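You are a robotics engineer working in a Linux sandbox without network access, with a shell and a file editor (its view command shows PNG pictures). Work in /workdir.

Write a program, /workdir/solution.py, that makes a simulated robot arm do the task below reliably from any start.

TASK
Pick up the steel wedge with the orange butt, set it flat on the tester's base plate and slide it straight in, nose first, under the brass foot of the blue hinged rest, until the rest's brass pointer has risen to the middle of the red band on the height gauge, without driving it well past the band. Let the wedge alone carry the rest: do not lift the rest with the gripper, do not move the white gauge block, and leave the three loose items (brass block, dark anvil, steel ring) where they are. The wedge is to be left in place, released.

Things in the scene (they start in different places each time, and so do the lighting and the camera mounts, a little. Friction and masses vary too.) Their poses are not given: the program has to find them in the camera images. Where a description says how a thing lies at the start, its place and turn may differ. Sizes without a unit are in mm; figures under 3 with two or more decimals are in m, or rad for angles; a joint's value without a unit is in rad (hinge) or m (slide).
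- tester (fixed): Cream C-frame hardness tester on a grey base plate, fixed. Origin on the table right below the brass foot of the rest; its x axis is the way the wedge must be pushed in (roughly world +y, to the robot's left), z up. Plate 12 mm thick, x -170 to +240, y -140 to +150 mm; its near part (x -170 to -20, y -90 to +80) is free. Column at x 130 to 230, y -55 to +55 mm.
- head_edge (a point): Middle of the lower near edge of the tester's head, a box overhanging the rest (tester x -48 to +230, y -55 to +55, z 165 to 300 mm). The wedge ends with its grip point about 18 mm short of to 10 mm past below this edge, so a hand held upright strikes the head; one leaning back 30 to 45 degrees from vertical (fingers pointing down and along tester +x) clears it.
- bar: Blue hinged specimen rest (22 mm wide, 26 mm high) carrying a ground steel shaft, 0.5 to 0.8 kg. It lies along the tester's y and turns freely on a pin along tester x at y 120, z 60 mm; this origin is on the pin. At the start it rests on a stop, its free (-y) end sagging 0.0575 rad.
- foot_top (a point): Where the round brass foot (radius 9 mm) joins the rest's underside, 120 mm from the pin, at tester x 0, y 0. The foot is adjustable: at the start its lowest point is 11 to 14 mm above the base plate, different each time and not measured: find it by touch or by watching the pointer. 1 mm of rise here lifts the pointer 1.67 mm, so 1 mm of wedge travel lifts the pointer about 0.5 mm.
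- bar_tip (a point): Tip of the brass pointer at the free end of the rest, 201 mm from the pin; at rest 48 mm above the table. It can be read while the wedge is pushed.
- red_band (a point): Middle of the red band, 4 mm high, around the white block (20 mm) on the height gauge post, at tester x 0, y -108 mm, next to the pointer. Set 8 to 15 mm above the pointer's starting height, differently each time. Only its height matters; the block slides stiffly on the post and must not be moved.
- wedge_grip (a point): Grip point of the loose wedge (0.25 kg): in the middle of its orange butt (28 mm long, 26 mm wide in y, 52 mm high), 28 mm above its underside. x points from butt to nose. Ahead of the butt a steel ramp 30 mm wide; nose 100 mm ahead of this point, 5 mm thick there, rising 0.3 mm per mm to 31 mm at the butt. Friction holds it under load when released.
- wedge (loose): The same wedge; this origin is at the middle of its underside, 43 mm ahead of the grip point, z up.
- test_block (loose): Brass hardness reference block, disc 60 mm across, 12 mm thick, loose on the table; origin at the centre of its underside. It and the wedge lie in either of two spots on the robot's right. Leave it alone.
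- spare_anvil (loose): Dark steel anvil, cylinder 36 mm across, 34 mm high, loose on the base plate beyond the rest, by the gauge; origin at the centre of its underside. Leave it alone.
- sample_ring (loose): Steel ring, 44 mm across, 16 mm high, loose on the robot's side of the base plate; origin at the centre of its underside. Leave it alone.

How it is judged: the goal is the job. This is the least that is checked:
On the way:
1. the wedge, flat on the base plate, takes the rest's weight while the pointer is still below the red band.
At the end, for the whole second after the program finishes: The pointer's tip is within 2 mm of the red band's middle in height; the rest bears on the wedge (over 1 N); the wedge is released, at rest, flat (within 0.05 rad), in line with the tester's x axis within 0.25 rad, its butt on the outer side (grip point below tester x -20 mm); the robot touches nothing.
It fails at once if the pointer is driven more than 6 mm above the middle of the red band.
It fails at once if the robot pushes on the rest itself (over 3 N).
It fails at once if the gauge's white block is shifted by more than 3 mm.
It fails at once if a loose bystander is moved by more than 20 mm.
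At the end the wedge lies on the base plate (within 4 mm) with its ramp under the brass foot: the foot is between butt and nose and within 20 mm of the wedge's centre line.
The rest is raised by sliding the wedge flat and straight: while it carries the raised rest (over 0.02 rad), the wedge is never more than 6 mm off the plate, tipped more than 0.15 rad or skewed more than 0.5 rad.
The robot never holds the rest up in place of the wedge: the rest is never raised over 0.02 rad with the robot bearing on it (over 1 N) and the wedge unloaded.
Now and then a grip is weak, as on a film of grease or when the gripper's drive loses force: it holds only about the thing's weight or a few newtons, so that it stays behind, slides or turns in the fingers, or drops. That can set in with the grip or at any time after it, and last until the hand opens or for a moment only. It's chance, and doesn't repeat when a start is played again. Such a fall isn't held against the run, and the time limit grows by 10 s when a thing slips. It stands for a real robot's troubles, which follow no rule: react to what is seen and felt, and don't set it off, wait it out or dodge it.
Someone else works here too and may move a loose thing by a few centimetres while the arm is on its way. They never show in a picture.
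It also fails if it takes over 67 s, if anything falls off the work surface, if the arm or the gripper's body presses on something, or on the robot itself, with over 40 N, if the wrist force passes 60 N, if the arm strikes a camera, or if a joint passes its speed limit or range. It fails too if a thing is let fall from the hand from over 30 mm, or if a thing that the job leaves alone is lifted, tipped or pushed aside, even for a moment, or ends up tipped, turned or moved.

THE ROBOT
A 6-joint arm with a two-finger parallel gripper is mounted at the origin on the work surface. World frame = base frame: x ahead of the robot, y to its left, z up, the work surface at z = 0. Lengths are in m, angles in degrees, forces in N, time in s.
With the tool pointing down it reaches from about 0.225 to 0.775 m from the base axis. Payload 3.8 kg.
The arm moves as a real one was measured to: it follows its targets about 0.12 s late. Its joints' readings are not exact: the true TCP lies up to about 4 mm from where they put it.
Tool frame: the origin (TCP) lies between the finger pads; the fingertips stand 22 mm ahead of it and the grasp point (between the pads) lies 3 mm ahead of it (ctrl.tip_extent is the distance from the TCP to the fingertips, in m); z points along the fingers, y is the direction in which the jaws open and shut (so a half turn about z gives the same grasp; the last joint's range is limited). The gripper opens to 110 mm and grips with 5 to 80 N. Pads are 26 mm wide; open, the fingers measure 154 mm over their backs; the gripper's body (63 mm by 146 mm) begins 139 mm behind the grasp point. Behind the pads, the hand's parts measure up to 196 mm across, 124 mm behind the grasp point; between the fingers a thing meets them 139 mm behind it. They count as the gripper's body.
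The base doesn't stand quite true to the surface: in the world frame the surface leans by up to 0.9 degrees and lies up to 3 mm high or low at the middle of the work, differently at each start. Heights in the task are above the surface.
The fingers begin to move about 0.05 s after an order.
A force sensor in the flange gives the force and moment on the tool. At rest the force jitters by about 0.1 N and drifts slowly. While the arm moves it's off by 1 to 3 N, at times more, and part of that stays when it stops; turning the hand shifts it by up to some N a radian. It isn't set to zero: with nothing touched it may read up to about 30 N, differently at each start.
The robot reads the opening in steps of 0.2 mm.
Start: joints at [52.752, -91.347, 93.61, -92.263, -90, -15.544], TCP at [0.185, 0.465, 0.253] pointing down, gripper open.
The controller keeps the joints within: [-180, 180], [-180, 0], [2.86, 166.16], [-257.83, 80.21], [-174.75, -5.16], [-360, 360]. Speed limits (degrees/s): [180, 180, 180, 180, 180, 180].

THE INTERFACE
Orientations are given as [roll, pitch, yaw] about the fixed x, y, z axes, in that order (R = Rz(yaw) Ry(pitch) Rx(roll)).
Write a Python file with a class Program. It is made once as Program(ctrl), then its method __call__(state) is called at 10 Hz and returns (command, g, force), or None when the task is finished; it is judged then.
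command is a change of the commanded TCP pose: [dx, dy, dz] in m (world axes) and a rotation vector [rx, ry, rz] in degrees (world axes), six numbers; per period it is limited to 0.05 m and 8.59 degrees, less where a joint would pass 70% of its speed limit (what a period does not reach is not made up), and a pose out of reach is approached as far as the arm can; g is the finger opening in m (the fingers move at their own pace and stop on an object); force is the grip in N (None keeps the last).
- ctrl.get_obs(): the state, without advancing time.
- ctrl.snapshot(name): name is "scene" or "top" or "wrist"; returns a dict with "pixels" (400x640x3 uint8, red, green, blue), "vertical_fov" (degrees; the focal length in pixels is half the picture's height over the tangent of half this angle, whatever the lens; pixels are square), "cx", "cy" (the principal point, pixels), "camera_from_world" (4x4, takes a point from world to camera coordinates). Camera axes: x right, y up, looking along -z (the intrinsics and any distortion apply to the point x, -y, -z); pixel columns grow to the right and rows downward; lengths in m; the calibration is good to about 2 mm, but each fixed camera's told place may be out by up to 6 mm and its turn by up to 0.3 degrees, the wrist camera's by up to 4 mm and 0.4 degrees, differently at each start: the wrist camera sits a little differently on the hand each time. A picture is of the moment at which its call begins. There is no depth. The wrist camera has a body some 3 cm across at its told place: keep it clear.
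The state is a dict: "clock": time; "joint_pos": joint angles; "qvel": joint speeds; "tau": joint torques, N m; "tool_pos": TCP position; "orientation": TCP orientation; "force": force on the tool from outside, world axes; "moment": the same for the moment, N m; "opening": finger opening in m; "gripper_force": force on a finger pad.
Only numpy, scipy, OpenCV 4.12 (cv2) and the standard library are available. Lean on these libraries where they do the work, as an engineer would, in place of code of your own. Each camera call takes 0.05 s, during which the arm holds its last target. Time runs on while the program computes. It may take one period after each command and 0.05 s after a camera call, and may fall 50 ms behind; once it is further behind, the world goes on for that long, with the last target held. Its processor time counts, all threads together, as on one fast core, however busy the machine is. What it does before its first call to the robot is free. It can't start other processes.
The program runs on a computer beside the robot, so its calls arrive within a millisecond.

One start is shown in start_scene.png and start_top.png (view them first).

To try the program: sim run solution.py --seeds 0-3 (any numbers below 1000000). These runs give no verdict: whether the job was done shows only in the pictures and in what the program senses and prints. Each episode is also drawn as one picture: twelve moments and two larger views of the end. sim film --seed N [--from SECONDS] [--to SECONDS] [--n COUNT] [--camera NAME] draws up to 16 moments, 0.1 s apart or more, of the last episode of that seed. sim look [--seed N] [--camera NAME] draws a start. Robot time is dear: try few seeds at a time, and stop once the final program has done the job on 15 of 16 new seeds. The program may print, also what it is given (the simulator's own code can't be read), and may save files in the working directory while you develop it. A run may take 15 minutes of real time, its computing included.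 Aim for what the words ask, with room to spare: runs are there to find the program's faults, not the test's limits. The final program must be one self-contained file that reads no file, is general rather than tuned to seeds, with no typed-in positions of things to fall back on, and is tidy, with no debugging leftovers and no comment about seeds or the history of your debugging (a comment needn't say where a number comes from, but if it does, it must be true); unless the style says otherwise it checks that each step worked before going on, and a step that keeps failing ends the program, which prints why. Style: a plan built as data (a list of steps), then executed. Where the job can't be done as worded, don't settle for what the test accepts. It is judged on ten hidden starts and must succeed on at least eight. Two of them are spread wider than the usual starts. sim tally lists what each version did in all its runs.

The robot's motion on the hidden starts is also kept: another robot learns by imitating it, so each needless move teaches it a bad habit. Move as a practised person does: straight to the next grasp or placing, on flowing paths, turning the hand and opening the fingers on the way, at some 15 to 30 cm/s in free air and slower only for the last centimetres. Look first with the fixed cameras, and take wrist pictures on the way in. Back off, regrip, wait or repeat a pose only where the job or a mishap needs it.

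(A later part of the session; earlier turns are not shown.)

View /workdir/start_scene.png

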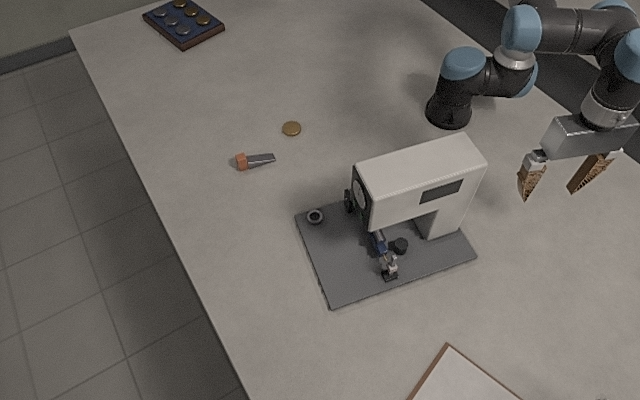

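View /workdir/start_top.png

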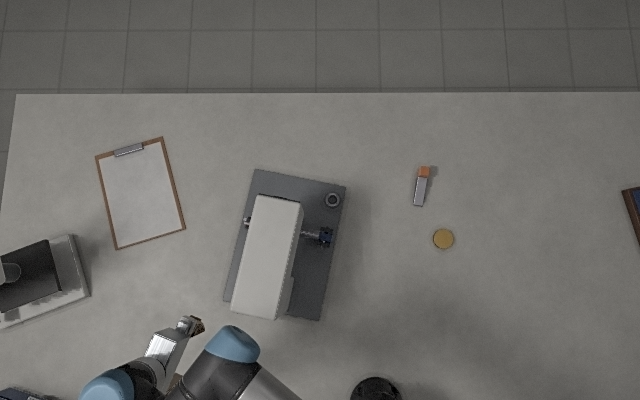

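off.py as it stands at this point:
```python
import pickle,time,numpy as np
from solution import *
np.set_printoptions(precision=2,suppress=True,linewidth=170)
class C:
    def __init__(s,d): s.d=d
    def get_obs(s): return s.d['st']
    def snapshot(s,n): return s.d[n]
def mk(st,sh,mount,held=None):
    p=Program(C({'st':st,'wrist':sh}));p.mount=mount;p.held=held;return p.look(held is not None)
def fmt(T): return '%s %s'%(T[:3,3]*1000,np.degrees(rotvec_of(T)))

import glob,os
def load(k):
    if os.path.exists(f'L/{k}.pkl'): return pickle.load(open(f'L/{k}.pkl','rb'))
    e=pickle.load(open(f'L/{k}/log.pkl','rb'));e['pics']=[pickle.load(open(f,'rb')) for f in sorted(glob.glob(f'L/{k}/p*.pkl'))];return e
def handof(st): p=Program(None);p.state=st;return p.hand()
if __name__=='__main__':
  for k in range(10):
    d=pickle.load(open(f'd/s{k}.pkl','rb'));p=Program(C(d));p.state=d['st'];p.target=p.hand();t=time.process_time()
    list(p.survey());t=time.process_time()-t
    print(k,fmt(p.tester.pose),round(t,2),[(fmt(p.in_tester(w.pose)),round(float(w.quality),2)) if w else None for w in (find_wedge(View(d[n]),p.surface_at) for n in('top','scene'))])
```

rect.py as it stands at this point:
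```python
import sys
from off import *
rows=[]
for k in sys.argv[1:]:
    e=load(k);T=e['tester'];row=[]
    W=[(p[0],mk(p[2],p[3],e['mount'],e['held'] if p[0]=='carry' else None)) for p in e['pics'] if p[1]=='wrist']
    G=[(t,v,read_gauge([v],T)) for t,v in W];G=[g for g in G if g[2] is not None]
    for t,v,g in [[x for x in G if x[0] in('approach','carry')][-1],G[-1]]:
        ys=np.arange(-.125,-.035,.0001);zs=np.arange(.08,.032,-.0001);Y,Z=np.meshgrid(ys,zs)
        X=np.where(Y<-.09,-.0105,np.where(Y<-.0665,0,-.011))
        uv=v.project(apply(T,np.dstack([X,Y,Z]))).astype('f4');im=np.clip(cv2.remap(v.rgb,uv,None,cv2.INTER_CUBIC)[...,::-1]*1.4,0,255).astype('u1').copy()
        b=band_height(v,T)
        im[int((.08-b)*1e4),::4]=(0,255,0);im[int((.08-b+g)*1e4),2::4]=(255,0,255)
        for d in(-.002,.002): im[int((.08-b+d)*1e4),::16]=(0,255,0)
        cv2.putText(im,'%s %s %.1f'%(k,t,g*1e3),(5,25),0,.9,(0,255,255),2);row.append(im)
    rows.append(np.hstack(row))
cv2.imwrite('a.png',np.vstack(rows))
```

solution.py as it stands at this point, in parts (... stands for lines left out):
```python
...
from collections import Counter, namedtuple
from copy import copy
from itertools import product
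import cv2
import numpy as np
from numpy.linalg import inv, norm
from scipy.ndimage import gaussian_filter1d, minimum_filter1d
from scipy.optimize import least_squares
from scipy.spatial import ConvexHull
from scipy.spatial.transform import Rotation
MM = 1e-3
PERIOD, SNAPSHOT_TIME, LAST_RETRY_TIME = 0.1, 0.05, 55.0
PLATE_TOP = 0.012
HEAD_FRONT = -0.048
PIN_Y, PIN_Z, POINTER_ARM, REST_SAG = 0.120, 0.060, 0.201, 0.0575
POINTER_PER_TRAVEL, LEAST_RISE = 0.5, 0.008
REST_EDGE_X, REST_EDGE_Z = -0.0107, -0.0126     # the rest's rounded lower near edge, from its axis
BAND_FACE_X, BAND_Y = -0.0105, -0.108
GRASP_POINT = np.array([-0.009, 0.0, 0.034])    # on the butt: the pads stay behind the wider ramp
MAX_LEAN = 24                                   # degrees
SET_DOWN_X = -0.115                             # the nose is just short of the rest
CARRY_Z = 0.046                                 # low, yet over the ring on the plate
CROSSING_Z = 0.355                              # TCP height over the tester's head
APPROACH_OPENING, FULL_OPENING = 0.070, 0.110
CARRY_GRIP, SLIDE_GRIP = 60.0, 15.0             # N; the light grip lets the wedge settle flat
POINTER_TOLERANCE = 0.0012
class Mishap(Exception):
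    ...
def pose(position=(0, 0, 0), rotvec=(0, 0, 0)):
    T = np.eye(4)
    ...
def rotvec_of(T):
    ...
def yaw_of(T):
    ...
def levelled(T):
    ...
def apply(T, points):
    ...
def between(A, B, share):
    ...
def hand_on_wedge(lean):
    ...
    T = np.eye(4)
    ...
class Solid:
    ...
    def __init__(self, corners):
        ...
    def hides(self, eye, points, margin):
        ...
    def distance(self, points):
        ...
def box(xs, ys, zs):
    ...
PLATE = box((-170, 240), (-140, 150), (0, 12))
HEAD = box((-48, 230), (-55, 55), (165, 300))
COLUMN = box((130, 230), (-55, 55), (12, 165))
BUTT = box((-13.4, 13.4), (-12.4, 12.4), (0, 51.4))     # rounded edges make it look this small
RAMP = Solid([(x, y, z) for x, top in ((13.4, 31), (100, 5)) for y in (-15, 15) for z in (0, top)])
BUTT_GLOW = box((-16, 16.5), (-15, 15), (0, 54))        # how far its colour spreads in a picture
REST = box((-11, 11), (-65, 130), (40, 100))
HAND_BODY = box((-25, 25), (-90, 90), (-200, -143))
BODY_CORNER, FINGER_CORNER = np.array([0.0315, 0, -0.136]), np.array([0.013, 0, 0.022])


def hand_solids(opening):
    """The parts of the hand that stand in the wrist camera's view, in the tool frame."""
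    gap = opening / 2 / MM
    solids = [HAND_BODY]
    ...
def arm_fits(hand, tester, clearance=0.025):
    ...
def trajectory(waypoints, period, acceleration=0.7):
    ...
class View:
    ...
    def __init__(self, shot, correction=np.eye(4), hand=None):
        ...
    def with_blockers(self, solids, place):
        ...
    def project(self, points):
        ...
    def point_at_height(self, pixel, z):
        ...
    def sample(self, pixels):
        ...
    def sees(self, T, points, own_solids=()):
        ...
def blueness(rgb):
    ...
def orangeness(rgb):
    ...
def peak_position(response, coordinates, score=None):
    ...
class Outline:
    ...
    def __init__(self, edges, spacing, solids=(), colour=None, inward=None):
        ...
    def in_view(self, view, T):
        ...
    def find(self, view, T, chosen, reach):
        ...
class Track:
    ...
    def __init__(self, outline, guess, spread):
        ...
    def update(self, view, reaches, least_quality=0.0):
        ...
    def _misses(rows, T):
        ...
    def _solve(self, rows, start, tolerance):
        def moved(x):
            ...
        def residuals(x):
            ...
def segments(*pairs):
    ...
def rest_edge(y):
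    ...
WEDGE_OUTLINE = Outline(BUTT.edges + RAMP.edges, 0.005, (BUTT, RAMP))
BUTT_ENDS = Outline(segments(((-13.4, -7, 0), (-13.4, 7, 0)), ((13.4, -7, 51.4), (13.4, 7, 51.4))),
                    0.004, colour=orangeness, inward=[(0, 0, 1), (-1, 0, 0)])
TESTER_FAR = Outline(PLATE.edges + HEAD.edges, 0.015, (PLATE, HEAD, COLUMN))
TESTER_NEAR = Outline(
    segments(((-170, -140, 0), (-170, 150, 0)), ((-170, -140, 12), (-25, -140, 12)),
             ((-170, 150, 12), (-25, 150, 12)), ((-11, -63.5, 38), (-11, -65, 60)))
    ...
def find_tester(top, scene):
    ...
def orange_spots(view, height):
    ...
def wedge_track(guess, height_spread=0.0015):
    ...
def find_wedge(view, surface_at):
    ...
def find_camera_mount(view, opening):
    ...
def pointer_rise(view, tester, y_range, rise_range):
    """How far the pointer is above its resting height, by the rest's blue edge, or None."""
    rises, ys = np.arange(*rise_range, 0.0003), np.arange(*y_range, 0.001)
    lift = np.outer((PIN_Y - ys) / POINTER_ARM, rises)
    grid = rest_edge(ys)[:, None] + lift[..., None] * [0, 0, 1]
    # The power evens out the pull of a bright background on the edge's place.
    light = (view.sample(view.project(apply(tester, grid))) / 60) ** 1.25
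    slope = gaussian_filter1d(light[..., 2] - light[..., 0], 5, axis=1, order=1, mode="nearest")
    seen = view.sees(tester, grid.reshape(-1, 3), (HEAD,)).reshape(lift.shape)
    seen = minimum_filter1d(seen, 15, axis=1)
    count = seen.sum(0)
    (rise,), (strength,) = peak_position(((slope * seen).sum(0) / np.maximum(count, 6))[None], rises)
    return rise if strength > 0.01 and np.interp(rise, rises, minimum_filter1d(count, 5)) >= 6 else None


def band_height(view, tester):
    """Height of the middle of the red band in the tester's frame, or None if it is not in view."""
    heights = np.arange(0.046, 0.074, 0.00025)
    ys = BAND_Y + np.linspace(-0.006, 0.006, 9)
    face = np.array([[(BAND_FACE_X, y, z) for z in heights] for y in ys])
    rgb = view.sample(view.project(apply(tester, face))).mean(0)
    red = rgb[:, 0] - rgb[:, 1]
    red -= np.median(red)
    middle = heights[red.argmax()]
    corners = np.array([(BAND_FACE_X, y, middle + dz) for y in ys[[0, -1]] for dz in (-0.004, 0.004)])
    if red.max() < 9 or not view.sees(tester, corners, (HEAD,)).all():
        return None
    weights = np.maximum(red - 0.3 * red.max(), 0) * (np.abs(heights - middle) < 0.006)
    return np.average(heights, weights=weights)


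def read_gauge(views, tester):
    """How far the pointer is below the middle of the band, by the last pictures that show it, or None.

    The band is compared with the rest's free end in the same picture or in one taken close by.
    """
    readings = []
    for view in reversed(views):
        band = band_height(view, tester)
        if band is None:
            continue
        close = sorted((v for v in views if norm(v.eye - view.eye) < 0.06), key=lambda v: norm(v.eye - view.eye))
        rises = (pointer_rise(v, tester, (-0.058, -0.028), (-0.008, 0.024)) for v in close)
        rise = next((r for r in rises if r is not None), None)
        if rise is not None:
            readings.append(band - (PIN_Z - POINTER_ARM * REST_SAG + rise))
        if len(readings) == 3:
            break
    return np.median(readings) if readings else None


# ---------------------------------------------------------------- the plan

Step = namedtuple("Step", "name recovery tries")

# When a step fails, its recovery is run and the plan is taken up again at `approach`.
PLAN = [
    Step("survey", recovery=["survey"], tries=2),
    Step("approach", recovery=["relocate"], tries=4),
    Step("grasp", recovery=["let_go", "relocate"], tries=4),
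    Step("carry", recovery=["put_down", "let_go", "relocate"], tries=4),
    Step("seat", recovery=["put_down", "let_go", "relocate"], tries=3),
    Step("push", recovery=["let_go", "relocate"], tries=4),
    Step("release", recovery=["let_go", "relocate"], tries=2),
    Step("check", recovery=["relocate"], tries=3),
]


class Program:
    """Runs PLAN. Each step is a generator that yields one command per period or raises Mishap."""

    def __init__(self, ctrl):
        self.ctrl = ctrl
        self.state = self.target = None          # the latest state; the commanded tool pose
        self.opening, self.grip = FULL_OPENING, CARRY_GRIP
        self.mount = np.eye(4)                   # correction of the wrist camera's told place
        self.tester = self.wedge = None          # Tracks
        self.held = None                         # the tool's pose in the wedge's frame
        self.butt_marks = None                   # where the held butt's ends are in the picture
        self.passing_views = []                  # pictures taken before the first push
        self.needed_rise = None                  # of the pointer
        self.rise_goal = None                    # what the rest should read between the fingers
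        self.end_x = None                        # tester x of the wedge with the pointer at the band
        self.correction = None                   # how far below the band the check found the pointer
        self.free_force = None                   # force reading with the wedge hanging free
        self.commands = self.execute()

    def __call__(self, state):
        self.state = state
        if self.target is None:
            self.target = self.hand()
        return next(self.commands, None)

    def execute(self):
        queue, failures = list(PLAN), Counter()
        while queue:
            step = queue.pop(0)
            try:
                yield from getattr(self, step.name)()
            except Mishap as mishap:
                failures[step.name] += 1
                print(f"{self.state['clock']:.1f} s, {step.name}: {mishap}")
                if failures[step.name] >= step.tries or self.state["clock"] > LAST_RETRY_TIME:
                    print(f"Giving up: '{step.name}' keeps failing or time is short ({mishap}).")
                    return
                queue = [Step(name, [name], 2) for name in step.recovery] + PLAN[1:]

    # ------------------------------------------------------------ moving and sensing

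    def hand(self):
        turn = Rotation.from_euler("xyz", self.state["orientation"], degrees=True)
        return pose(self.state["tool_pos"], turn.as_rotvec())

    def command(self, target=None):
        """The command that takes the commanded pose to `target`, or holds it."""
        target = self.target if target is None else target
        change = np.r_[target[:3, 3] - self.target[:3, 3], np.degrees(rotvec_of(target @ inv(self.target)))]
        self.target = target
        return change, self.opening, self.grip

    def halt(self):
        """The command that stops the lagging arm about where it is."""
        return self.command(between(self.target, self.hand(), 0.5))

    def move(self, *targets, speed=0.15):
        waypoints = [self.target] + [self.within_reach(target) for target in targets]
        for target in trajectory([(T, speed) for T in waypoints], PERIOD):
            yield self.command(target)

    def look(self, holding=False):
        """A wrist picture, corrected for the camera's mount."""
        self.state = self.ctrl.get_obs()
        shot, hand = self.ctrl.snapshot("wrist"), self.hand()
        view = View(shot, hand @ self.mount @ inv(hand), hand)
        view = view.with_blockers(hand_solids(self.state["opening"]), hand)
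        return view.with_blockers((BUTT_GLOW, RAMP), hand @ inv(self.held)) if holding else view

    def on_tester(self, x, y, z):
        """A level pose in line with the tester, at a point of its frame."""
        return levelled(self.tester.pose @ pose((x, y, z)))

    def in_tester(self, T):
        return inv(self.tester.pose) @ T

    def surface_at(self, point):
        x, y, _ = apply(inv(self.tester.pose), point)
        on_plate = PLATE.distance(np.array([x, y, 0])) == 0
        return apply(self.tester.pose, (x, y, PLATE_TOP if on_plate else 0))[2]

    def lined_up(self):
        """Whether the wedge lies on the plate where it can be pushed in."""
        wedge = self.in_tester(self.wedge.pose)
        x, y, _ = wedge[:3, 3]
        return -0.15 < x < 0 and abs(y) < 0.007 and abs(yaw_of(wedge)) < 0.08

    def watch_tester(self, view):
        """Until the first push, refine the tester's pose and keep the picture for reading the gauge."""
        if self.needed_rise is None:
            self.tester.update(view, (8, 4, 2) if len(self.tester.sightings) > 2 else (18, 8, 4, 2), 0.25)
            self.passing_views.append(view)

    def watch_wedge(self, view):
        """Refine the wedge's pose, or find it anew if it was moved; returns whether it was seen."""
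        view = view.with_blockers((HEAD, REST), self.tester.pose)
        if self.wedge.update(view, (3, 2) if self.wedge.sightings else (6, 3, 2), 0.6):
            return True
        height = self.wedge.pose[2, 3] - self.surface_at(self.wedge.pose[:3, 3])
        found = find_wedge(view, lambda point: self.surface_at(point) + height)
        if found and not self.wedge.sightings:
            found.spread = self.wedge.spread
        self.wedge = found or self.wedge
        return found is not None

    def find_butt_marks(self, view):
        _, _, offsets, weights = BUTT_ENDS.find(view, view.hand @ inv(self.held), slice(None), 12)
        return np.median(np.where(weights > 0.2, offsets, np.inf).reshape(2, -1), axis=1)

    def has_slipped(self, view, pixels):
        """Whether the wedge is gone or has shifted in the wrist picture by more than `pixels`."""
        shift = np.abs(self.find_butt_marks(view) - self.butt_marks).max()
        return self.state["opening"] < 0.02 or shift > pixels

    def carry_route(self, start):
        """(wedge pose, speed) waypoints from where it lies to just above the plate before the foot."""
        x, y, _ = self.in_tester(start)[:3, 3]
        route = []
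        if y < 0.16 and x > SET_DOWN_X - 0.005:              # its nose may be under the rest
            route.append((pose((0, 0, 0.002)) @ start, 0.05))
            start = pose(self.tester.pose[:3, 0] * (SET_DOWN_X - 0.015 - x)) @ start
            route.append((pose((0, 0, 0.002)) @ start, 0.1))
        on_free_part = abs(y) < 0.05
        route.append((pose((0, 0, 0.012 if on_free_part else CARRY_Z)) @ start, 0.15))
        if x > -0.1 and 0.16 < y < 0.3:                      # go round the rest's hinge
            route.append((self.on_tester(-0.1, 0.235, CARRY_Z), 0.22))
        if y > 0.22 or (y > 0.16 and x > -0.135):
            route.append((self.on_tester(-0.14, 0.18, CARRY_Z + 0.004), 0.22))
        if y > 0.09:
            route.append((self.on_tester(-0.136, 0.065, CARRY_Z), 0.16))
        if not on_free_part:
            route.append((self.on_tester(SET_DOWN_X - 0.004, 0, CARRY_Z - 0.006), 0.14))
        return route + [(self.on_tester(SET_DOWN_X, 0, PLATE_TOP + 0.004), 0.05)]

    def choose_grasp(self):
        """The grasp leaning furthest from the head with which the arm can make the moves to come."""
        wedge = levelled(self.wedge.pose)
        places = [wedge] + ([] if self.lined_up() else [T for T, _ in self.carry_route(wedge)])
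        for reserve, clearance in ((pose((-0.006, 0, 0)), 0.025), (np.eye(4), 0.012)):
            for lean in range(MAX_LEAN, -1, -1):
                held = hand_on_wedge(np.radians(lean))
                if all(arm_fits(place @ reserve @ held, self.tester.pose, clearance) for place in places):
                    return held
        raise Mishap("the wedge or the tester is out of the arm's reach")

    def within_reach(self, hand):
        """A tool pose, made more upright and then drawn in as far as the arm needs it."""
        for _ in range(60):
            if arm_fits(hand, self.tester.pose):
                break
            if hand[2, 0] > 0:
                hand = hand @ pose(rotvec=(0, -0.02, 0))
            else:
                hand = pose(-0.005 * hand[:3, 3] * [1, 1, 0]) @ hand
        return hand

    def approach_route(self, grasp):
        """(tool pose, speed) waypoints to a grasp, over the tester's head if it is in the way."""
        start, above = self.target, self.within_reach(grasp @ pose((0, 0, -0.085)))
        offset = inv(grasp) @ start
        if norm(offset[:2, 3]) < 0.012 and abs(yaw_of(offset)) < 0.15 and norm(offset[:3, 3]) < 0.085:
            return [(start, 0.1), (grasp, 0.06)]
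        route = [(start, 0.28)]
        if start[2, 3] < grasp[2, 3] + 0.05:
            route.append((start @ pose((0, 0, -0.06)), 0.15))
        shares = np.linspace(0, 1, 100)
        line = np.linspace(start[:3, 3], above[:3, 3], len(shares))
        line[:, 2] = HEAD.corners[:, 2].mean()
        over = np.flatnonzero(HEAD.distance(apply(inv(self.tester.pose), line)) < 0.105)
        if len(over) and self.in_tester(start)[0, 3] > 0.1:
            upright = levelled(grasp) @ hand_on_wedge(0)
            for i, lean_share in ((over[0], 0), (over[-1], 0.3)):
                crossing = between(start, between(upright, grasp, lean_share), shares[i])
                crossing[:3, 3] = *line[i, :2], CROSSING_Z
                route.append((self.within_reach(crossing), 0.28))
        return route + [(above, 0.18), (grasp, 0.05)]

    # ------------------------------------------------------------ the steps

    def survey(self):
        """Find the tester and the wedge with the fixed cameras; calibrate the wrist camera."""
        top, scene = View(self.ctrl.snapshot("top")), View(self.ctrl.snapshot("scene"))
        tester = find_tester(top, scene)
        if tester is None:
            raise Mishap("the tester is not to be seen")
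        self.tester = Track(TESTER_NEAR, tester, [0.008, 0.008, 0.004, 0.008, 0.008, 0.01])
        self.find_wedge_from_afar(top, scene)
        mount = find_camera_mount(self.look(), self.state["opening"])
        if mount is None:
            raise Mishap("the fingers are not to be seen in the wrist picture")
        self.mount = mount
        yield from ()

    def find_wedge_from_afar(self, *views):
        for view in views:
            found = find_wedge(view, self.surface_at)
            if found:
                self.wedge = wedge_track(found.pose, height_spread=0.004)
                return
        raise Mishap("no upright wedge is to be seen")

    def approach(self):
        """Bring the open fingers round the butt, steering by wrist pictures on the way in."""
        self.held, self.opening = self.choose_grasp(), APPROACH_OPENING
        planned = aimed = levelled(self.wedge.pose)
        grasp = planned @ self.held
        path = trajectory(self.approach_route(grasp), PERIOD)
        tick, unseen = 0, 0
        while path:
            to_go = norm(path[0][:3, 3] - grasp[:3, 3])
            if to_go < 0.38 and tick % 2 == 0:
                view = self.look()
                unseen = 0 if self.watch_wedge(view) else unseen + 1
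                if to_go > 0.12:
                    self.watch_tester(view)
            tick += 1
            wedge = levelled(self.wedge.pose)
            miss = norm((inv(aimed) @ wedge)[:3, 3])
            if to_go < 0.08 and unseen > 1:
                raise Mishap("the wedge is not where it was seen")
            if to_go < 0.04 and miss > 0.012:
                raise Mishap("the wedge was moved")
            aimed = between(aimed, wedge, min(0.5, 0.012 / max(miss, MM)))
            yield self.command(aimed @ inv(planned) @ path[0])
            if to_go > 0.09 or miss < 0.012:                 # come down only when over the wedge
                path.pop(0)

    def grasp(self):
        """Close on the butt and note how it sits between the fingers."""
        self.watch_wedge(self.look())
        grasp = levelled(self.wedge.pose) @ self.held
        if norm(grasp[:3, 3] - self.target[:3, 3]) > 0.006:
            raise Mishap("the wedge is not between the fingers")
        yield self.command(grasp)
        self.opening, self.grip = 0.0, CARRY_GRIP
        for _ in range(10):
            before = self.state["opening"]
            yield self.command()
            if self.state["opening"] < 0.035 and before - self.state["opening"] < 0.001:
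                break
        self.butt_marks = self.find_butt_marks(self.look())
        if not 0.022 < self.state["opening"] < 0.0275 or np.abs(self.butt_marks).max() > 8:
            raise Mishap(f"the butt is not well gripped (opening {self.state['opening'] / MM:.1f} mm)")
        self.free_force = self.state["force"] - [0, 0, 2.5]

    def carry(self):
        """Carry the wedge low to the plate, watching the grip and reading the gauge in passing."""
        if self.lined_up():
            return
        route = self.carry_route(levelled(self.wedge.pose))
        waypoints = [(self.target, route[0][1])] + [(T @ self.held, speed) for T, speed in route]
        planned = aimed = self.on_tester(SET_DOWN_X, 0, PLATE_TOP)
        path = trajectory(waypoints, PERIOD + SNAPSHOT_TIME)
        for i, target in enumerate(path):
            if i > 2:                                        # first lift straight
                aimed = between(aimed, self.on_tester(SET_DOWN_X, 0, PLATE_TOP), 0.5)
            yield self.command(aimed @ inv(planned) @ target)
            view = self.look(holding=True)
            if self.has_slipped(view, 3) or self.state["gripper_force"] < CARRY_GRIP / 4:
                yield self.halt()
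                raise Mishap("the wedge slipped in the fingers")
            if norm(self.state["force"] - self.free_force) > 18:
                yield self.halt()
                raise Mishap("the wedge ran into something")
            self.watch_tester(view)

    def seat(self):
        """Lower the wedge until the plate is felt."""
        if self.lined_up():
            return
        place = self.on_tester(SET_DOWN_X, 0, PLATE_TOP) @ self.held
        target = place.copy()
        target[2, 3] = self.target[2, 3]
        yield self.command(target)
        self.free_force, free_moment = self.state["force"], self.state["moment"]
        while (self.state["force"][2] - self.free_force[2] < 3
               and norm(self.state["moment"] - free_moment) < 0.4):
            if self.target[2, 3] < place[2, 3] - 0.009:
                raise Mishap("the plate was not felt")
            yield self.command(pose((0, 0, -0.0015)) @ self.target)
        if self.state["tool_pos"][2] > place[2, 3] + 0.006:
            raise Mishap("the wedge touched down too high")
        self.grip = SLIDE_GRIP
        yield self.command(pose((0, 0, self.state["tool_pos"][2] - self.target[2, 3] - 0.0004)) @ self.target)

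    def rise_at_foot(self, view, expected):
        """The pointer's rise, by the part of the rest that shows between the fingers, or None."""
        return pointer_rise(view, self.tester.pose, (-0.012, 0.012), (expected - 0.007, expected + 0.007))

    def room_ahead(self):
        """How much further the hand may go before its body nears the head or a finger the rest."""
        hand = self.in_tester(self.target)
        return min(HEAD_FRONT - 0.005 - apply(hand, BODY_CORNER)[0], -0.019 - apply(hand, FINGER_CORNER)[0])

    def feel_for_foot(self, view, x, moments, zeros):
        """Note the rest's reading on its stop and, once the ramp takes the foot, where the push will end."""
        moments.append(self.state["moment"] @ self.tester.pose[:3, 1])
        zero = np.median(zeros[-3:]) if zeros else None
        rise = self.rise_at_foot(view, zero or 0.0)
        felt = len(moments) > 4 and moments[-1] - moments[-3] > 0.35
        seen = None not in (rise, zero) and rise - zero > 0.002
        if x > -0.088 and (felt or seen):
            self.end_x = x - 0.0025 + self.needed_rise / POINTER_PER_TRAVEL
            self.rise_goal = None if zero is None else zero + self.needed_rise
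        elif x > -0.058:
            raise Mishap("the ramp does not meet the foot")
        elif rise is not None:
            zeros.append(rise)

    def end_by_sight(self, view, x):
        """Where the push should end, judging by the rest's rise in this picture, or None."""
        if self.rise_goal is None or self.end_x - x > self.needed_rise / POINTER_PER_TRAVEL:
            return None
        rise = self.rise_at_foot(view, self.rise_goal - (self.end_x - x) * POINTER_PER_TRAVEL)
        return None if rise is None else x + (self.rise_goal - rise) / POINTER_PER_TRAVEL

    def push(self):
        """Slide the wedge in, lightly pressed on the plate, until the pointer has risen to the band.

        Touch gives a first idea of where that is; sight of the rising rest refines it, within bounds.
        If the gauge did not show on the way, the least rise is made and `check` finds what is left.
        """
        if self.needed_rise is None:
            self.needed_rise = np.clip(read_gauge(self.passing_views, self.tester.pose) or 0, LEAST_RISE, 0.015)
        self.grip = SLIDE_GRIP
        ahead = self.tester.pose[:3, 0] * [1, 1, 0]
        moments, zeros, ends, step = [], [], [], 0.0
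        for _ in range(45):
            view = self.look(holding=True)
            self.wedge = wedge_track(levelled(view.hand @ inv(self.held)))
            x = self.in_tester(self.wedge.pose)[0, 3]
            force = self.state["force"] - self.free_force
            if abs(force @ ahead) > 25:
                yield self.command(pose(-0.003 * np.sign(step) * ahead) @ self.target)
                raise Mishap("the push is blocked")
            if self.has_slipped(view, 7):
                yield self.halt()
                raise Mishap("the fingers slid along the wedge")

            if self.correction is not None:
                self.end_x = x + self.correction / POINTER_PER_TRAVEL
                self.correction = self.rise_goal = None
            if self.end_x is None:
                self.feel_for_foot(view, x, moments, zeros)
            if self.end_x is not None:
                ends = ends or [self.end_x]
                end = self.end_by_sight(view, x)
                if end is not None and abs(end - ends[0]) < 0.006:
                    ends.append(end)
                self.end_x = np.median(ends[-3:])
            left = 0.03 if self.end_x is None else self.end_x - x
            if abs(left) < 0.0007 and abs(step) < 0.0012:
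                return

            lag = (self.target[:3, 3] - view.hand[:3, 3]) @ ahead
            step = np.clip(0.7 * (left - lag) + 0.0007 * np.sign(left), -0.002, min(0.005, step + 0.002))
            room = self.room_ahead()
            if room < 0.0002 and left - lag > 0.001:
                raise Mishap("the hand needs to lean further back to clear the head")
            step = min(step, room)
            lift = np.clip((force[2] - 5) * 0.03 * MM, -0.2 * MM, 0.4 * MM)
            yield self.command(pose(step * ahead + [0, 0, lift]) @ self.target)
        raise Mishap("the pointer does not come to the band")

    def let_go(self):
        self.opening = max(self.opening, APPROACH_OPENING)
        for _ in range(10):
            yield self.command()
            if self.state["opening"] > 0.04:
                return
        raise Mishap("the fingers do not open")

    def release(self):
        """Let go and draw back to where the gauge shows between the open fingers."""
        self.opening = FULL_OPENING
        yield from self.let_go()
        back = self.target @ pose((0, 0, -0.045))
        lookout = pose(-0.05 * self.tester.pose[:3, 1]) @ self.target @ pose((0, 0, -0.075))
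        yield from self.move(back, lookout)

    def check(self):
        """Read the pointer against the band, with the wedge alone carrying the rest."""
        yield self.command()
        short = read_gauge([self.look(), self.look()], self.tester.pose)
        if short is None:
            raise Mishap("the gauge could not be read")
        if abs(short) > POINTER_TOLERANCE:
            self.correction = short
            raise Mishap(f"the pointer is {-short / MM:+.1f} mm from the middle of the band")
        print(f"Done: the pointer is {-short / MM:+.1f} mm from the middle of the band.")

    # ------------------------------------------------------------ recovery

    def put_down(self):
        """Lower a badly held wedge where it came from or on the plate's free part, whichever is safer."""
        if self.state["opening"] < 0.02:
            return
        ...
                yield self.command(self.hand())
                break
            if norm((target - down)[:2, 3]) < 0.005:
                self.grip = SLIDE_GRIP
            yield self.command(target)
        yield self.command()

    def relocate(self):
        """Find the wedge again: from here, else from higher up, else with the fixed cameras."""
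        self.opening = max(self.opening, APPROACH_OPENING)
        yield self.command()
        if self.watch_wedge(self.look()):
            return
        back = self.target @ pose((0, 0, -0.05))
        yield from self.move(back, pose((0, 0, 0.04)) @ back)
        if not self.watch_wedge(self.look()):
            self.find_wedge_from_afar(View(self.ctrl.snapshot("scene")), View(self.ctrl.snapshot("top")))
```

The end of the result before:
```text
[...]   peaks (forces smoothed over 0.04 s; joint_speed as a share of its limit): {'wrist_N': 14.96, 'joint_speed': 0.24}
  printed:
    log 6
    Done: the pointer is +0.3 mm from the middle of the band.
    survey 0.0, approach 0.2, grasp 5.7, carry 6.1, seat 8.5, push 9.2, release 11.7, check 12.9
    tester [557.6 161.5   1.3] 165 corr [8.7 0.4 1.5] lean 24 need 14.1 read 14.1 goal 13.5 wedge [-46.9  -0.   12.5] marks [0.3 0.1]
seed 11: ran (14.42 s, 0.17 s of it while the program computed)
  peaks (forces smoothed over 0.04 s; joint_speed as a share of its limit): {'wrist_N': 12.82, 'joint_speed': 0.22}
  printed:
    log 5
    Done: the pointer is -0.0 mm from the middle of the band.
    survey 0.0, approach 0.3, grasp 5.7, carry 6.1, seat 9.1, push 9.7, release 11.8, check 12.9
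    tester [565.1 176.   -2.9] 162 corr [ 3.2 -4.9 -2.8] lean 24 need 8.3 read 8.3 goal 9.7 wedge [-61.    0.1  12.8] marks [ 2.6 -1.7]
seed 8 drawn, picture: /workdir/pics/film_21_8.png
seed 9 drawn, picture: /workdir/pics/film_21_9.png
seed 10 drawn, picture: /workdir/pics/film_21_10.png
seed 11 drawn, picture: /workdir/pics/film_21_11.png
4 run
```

```bash
cd /workdir; cat > t7.py <<'E'
from off import *
e=load(8);T=e['tester'];o=[]
for tag,n,st,sh in e['pics']:
    if n=='wrist' and tag in('carry','check'):
        v=mk(st,sh,e['mount']);c=v.project(apply(T,(0,-.1,.05)))
        if 0<c[0]<640 and (tag=='check' or c[0]<130):
            h=np.arange(.046,.074,.002);f=np.array([[(BAND_FACE_X,y,z) for z in h] for y in BAND_Y+np.linspace(-.006,.006,9)]);rgb=v.sample(v.project(apply(T,f))).mean(0)
            print(tag,c,band_height(v,T),pointer_rise(v,T,(-.058,-.028),(-.008,.024)),(rgb[:,0]-rgb[:,1]).round(),v.sees(T,f[4],(HEAD,))*1)
            o.append(cv2.resize(np.clip(v.rgb[200:,:320,::-1]*1.4,0,255).astype('u1'),None,fx=3,fy=3,interpolation=2))
cv2.imwrite('a.png',np.vstack([np.hstack([o[1],o[2]]),np.hstack([o[3],o[-6]]),np.hstack([o[-1],o[-2]])]))
E
python3 t7.py
```

View /workdir/a.png

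```text
carry [ 21.39 338.65] None -0.0013016953703348564 [ 0.  0.  1.  1.  1.  4. 10. 18. 18. 10.  4.  3.  3.  3.] [1 1 1 1 1 0 0 0 0 0 0 0 0 0]
carry [ 56.21 347.81] None 0.00037818029256229176 [ 0.  1.  1.  1.  1.  3.  8. 18. 20. 13.  5.  2.  0.  0.] [1 1 1 1 1 1 1 1 1 1 0 0 0 0]
carry [ 86.06 350.14] None None [-0.  0.  1.  1.  1.  3.  9. 18. 21. 13.  4.  1. -0. -0.] [1 1 1 1 1 1 1 1 1 0 0 0 0 0]
carry [112.86 350.45] None None [ 0.  0.  0.  1.  1.  2.  7. 15. 19. 13.  4.  1. -0. -0.] [1 1 1 1 1 1 0 0 0 0 0 0 0 0]
check [260.86 276.51] 0.06144599748568587 None [-1. -1. -0. -0.  1.  4.  8. 13. 14. 10.  6.  3.  2.  2.] [1 1 1 1 1 1 1 1 1 1 1 1 1 1]
check [261.57 276.31] 0.06161030244483988 None [-1. -1. -1. -0.  1.  3.  7. 12. 13. 10.  6.  3.  2.  2.] [1 1 1 1 1 1 1 1 1 1 1 1 1 1]
check [261.83 287.07] 0.06145074389823671 None [-1. -1. -0.  1.  2.  5.  9. 15. 16. 12.  6.  3.  2.  2.] [1 1 1 1 1 1 1 1 1 1 1 1 1 1]
check [262.4  287.13] 0.06160911738244882 None [-1. -1. -1.  0.  2.  4.  9. 15. 17. 13.  7.  3.  2.  2.] [1 1 1 1 1 1 1 1 1 1 1 1 1 1]
check [261.99 288.97] 0.061688737802167694 None [-1. -1. -0.  1.  2.  5.  9. 15. 17. 13.  8.  4.  2.  2.] [1 1 1 1 1 1 1 1 1 1 1 1 1 1]
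check [262.56 289.03] 0.06172774629825137 None [-1. -1. -0.  1.  2.  4.  9. 15. 18. 14.  8.  4.  2.  2.] [1 1 1 1 1 1 1 1 1 1 1 1 1 1]
```

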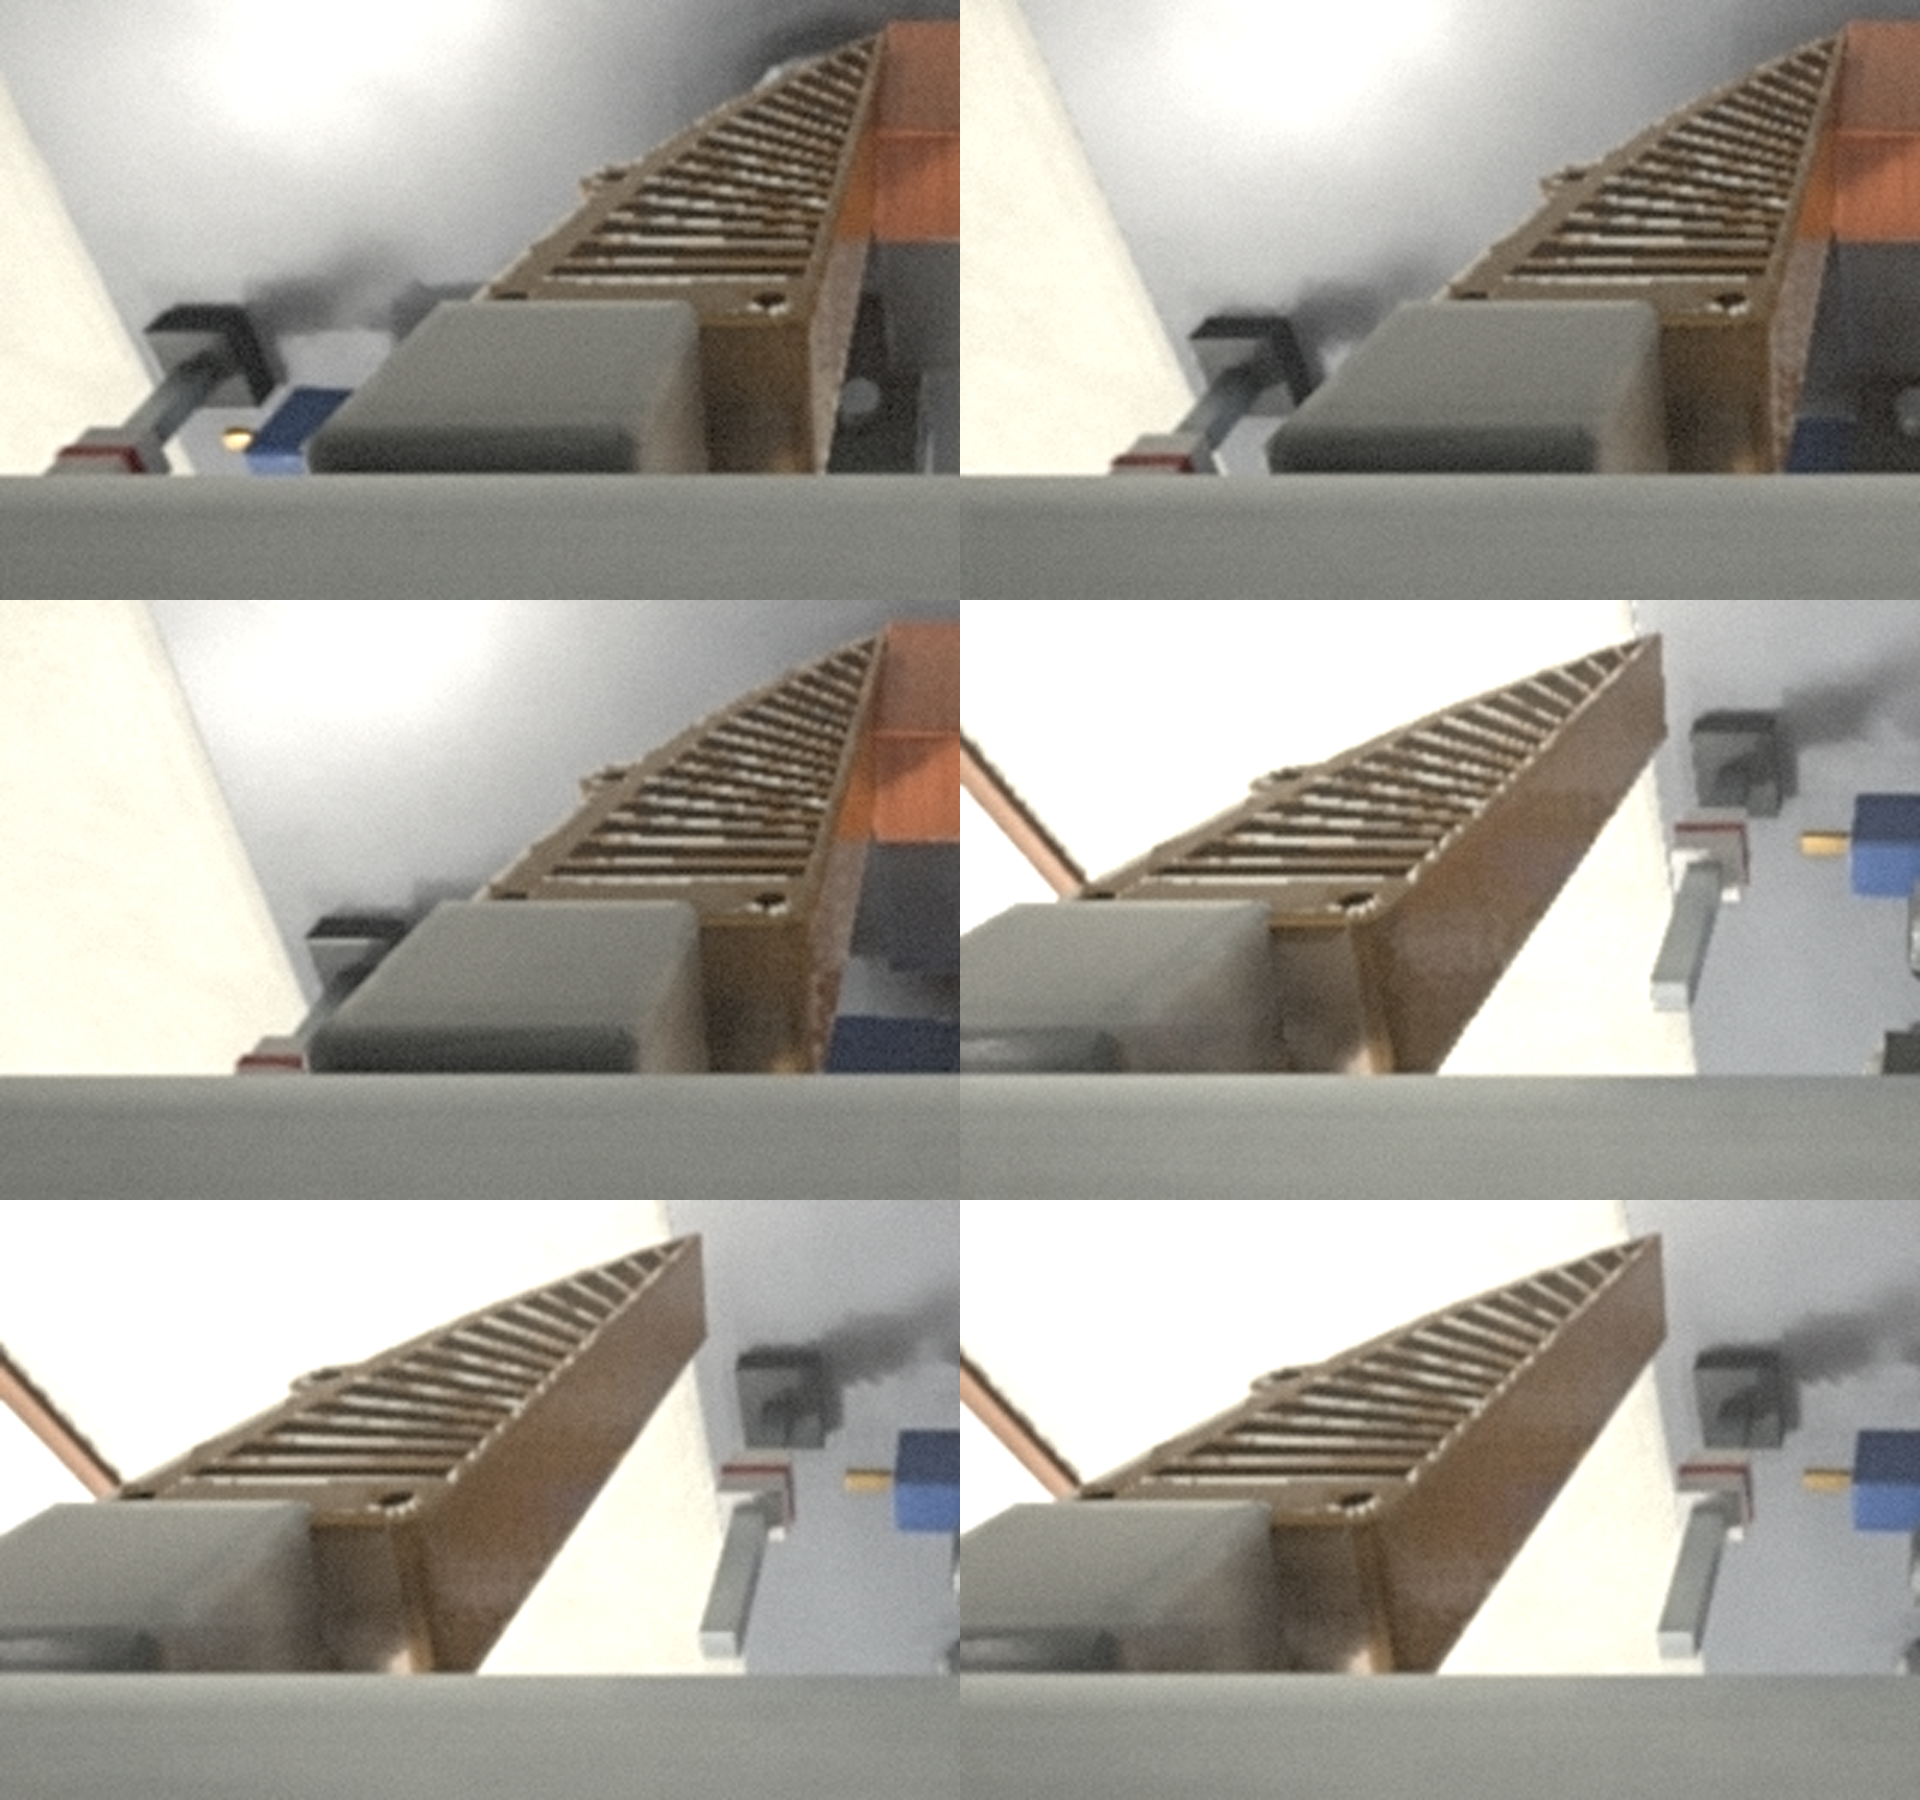

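```bash
cd /workdir; python3 - <<'E'
s=open('solution.py').read()
def rep(a,b):
    global s
    assert s.count(a)==1,(s.count(a),a);s=s.replace(a,b)
def cut(a,b,new):
    global s
    i=s.index(a);j=s.index(b,i);s=s[:i]+new+s[j:]
rep("(-200, -143))\nBODY","(-200, -145.5))\nBODY")
rep("for dz in (-0.004, 0.004)]","for dz in (-0.003, 0.003)]")
rep("strength > 0.01 and","strength > 0.004 and")
rep("red.max() < 9","red.max() < 7")
cut("Step = namedtuple","class Program",'''Step = namedtuple("Step", "name recovery resume tries")

# When a step fails, its recovery moves are made and the plan is taken up again at `resume`.
PLAN = [
    Step("survey", recovery=[], resume="survey", tries=3),
    Step("approach", recovery=["relocate"], resume="approach", tries=4),
    Step("grasp", recovery=["let_go", "relocate"], resume="approach", tries=4),
    Step("carry", recovery=["put_down", "let_go", "relocate"], resume="approach", tries=4),
    Step("seat", recovery=["put_down", "let_go", "relocate"], resume="approach", tries=3),
    Step("push", recovery=["let_go", "relocate"], resume="approach", tries=4),
    Step("release", recovery=[], resume="release", tries=2),
    Step("read_pointer", recovery=["shift_view"], resume="read_pointer", tries=3),
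    Step("check", recovery=["relocate"], resume="approach", tries=3),
]


''')
rep('''                queue = [Step(name, [name], 2) for name in step.recovery] + PLAN[1:]
''','''                resume = [planned.name for planned in PLAN].index(step.resume)
                queue = [Step(name, step.recovery[i:], step.resume, tries=3)
                         for i, name in enumerate(step.recovery)] + PLAN[resume:]
''')
cut("    def check(self)","    # ------------------------------------------------------------ recovery",'''    def read_pointer(self):
        """Read the pointer against the band, with the wedge alone carrying the rest."""
        yield self.command()
        self.shortfall = read_gauge([self.look(), self.look()], self.tester.pose)
        if self.shortfall is None:
            raise Mishap("the gauge could not be read")

    def check(self):
        """Finish if the pointer is at the band."""
        verdict = f"the pointer is {-self.shortfall / MM:+.1f} mm from the middle of the band"
        if abs(self.shortfall) > POINTER_TOLERANCE:
            raise Mishap(verdict)
        print(f"Done: {verdict}.")
        yield from ()

''')
s=s.replace("self.correction = None                   # how far below the band the check found the pointer","self.shortfall = None                    # how far below the band the pointer was left")
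s=s.replace("self.correction","self.shortfall").replace("and `check` finds","and `read_pointer` finds")
rep("    def relocate(self)",'''    def shift_view(self):
        """Look at the gauge from a little further back and more squarely."""
        yield from self.move(pose(self.tester.pose[:3, :3] @ (-0.012, -0.015, 0)) @ self.target)

    def relocate(self)''')
open('solution.py','w').write(s)
E
python3 t7.py | cut -c1-75; cat > t8.py <<'E'
from off import *
import solution
for k in (0,1,2,3,5,6,7,8):
    e=load(k);S={p[1]:p[3] for p in e['pics'] if p[0]=='survey'};T=e['tester'];top,sc=View(S['top']),View(S['scene'])
    out=[]
    for ol in (Outline(PLATE.edges+HEAD.edges,.015,(PLATE,HEAD,COLUMN)),Outline(PLATE.edges,.015,(PLATE,HEAD,COLUMN))):
        solution.TESTER_FAR=ol;out.append(fmt(inv(T)@find_tester(top,sc)))
    print(k,*out)
E
python3 t8.py; python3 rect.py 5 6 7
```

View /workdir/a.png

```text
carry [ 21.39 338.65] None -0.0013016953703348564 [ 0.  0.  1.  1.  1.  4. 
carry [ 56.21 347.81] 0.06145884263364123 0.00037818029256229176 [ 0.  1.  
carry [ 86.06 350.14] 0.061469834096095174 None [-0.  0.  1.  1.  1.  3.  9
carry [112.86 350.45] None None [ 0.  0.  0.  1.  1.  2.  7. 15. 19. 13.  4
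check [260.86 276.51] 0.06144599748568587 0.007392758998220874 [-1. -1. -0.
check [261.57 276.31] 0.06161030244483988 0.007046290410749925 [-1. -1. -1.
check [261.83 287.07] 0.06145074389823671 0.007307861691955179 [-1. -1. -0.
check [262.4  287.13] 0.06160911738244882 0.007207154921251532 [-1. -1. -1.
check [261.99 288.97] 0.061688737802167694 0.006903310274009615 [-1. -1. -0
check [262.56 289.03] 0.06172774629825137 0.0069931502276175984 [-1. -1. -0
0 [-2.04 -5.23 -3.48] [-0.05  0.23 -0.14] [-1.71 -4.54 -3.41] [-0.05  0.23 -0.05]
1 [-6.77  4.89 -5.59] [0.3  0.71 0.06] [-6.08  4.21 -5.49] [ 0.3   0.71 -0.37]
2 [-9.08  2.27 -6.02] [-0.3   0.86 -0.12] [-8.73  2.33 -5.79] [-0.3   0.86 -0.15]
3 [-1.6   2.89 -4.87] [ 0.49 -0.18 -0.14] [-3.11  1.8  -4.67] [ 0.49 -0.18 -0.6 ]
5 [-3.21  4.89  2.78] [-0.43 -0.13 -0.19] [-3.56  4.84  2.8 ] [-0.43 -0.13 -0.29]
6 [-8.68 -0.44 -1.37] [-0.01  0.64 -0.06] [-7.82 -0.82 -1.11] [-0.01  0.64 -0.22]
7 [-9.01  6.84 -0.82] [-0.43  0.27 -0.09] [-9.02  6.22 -0.77] [-0.43  0.27 -0.22]
8 [-8.48 -1.06  1.28] [-0.44  0.19 -0.33] [-7.25 -0.49  1.44] [-0.44  0.19 -0.33]
```

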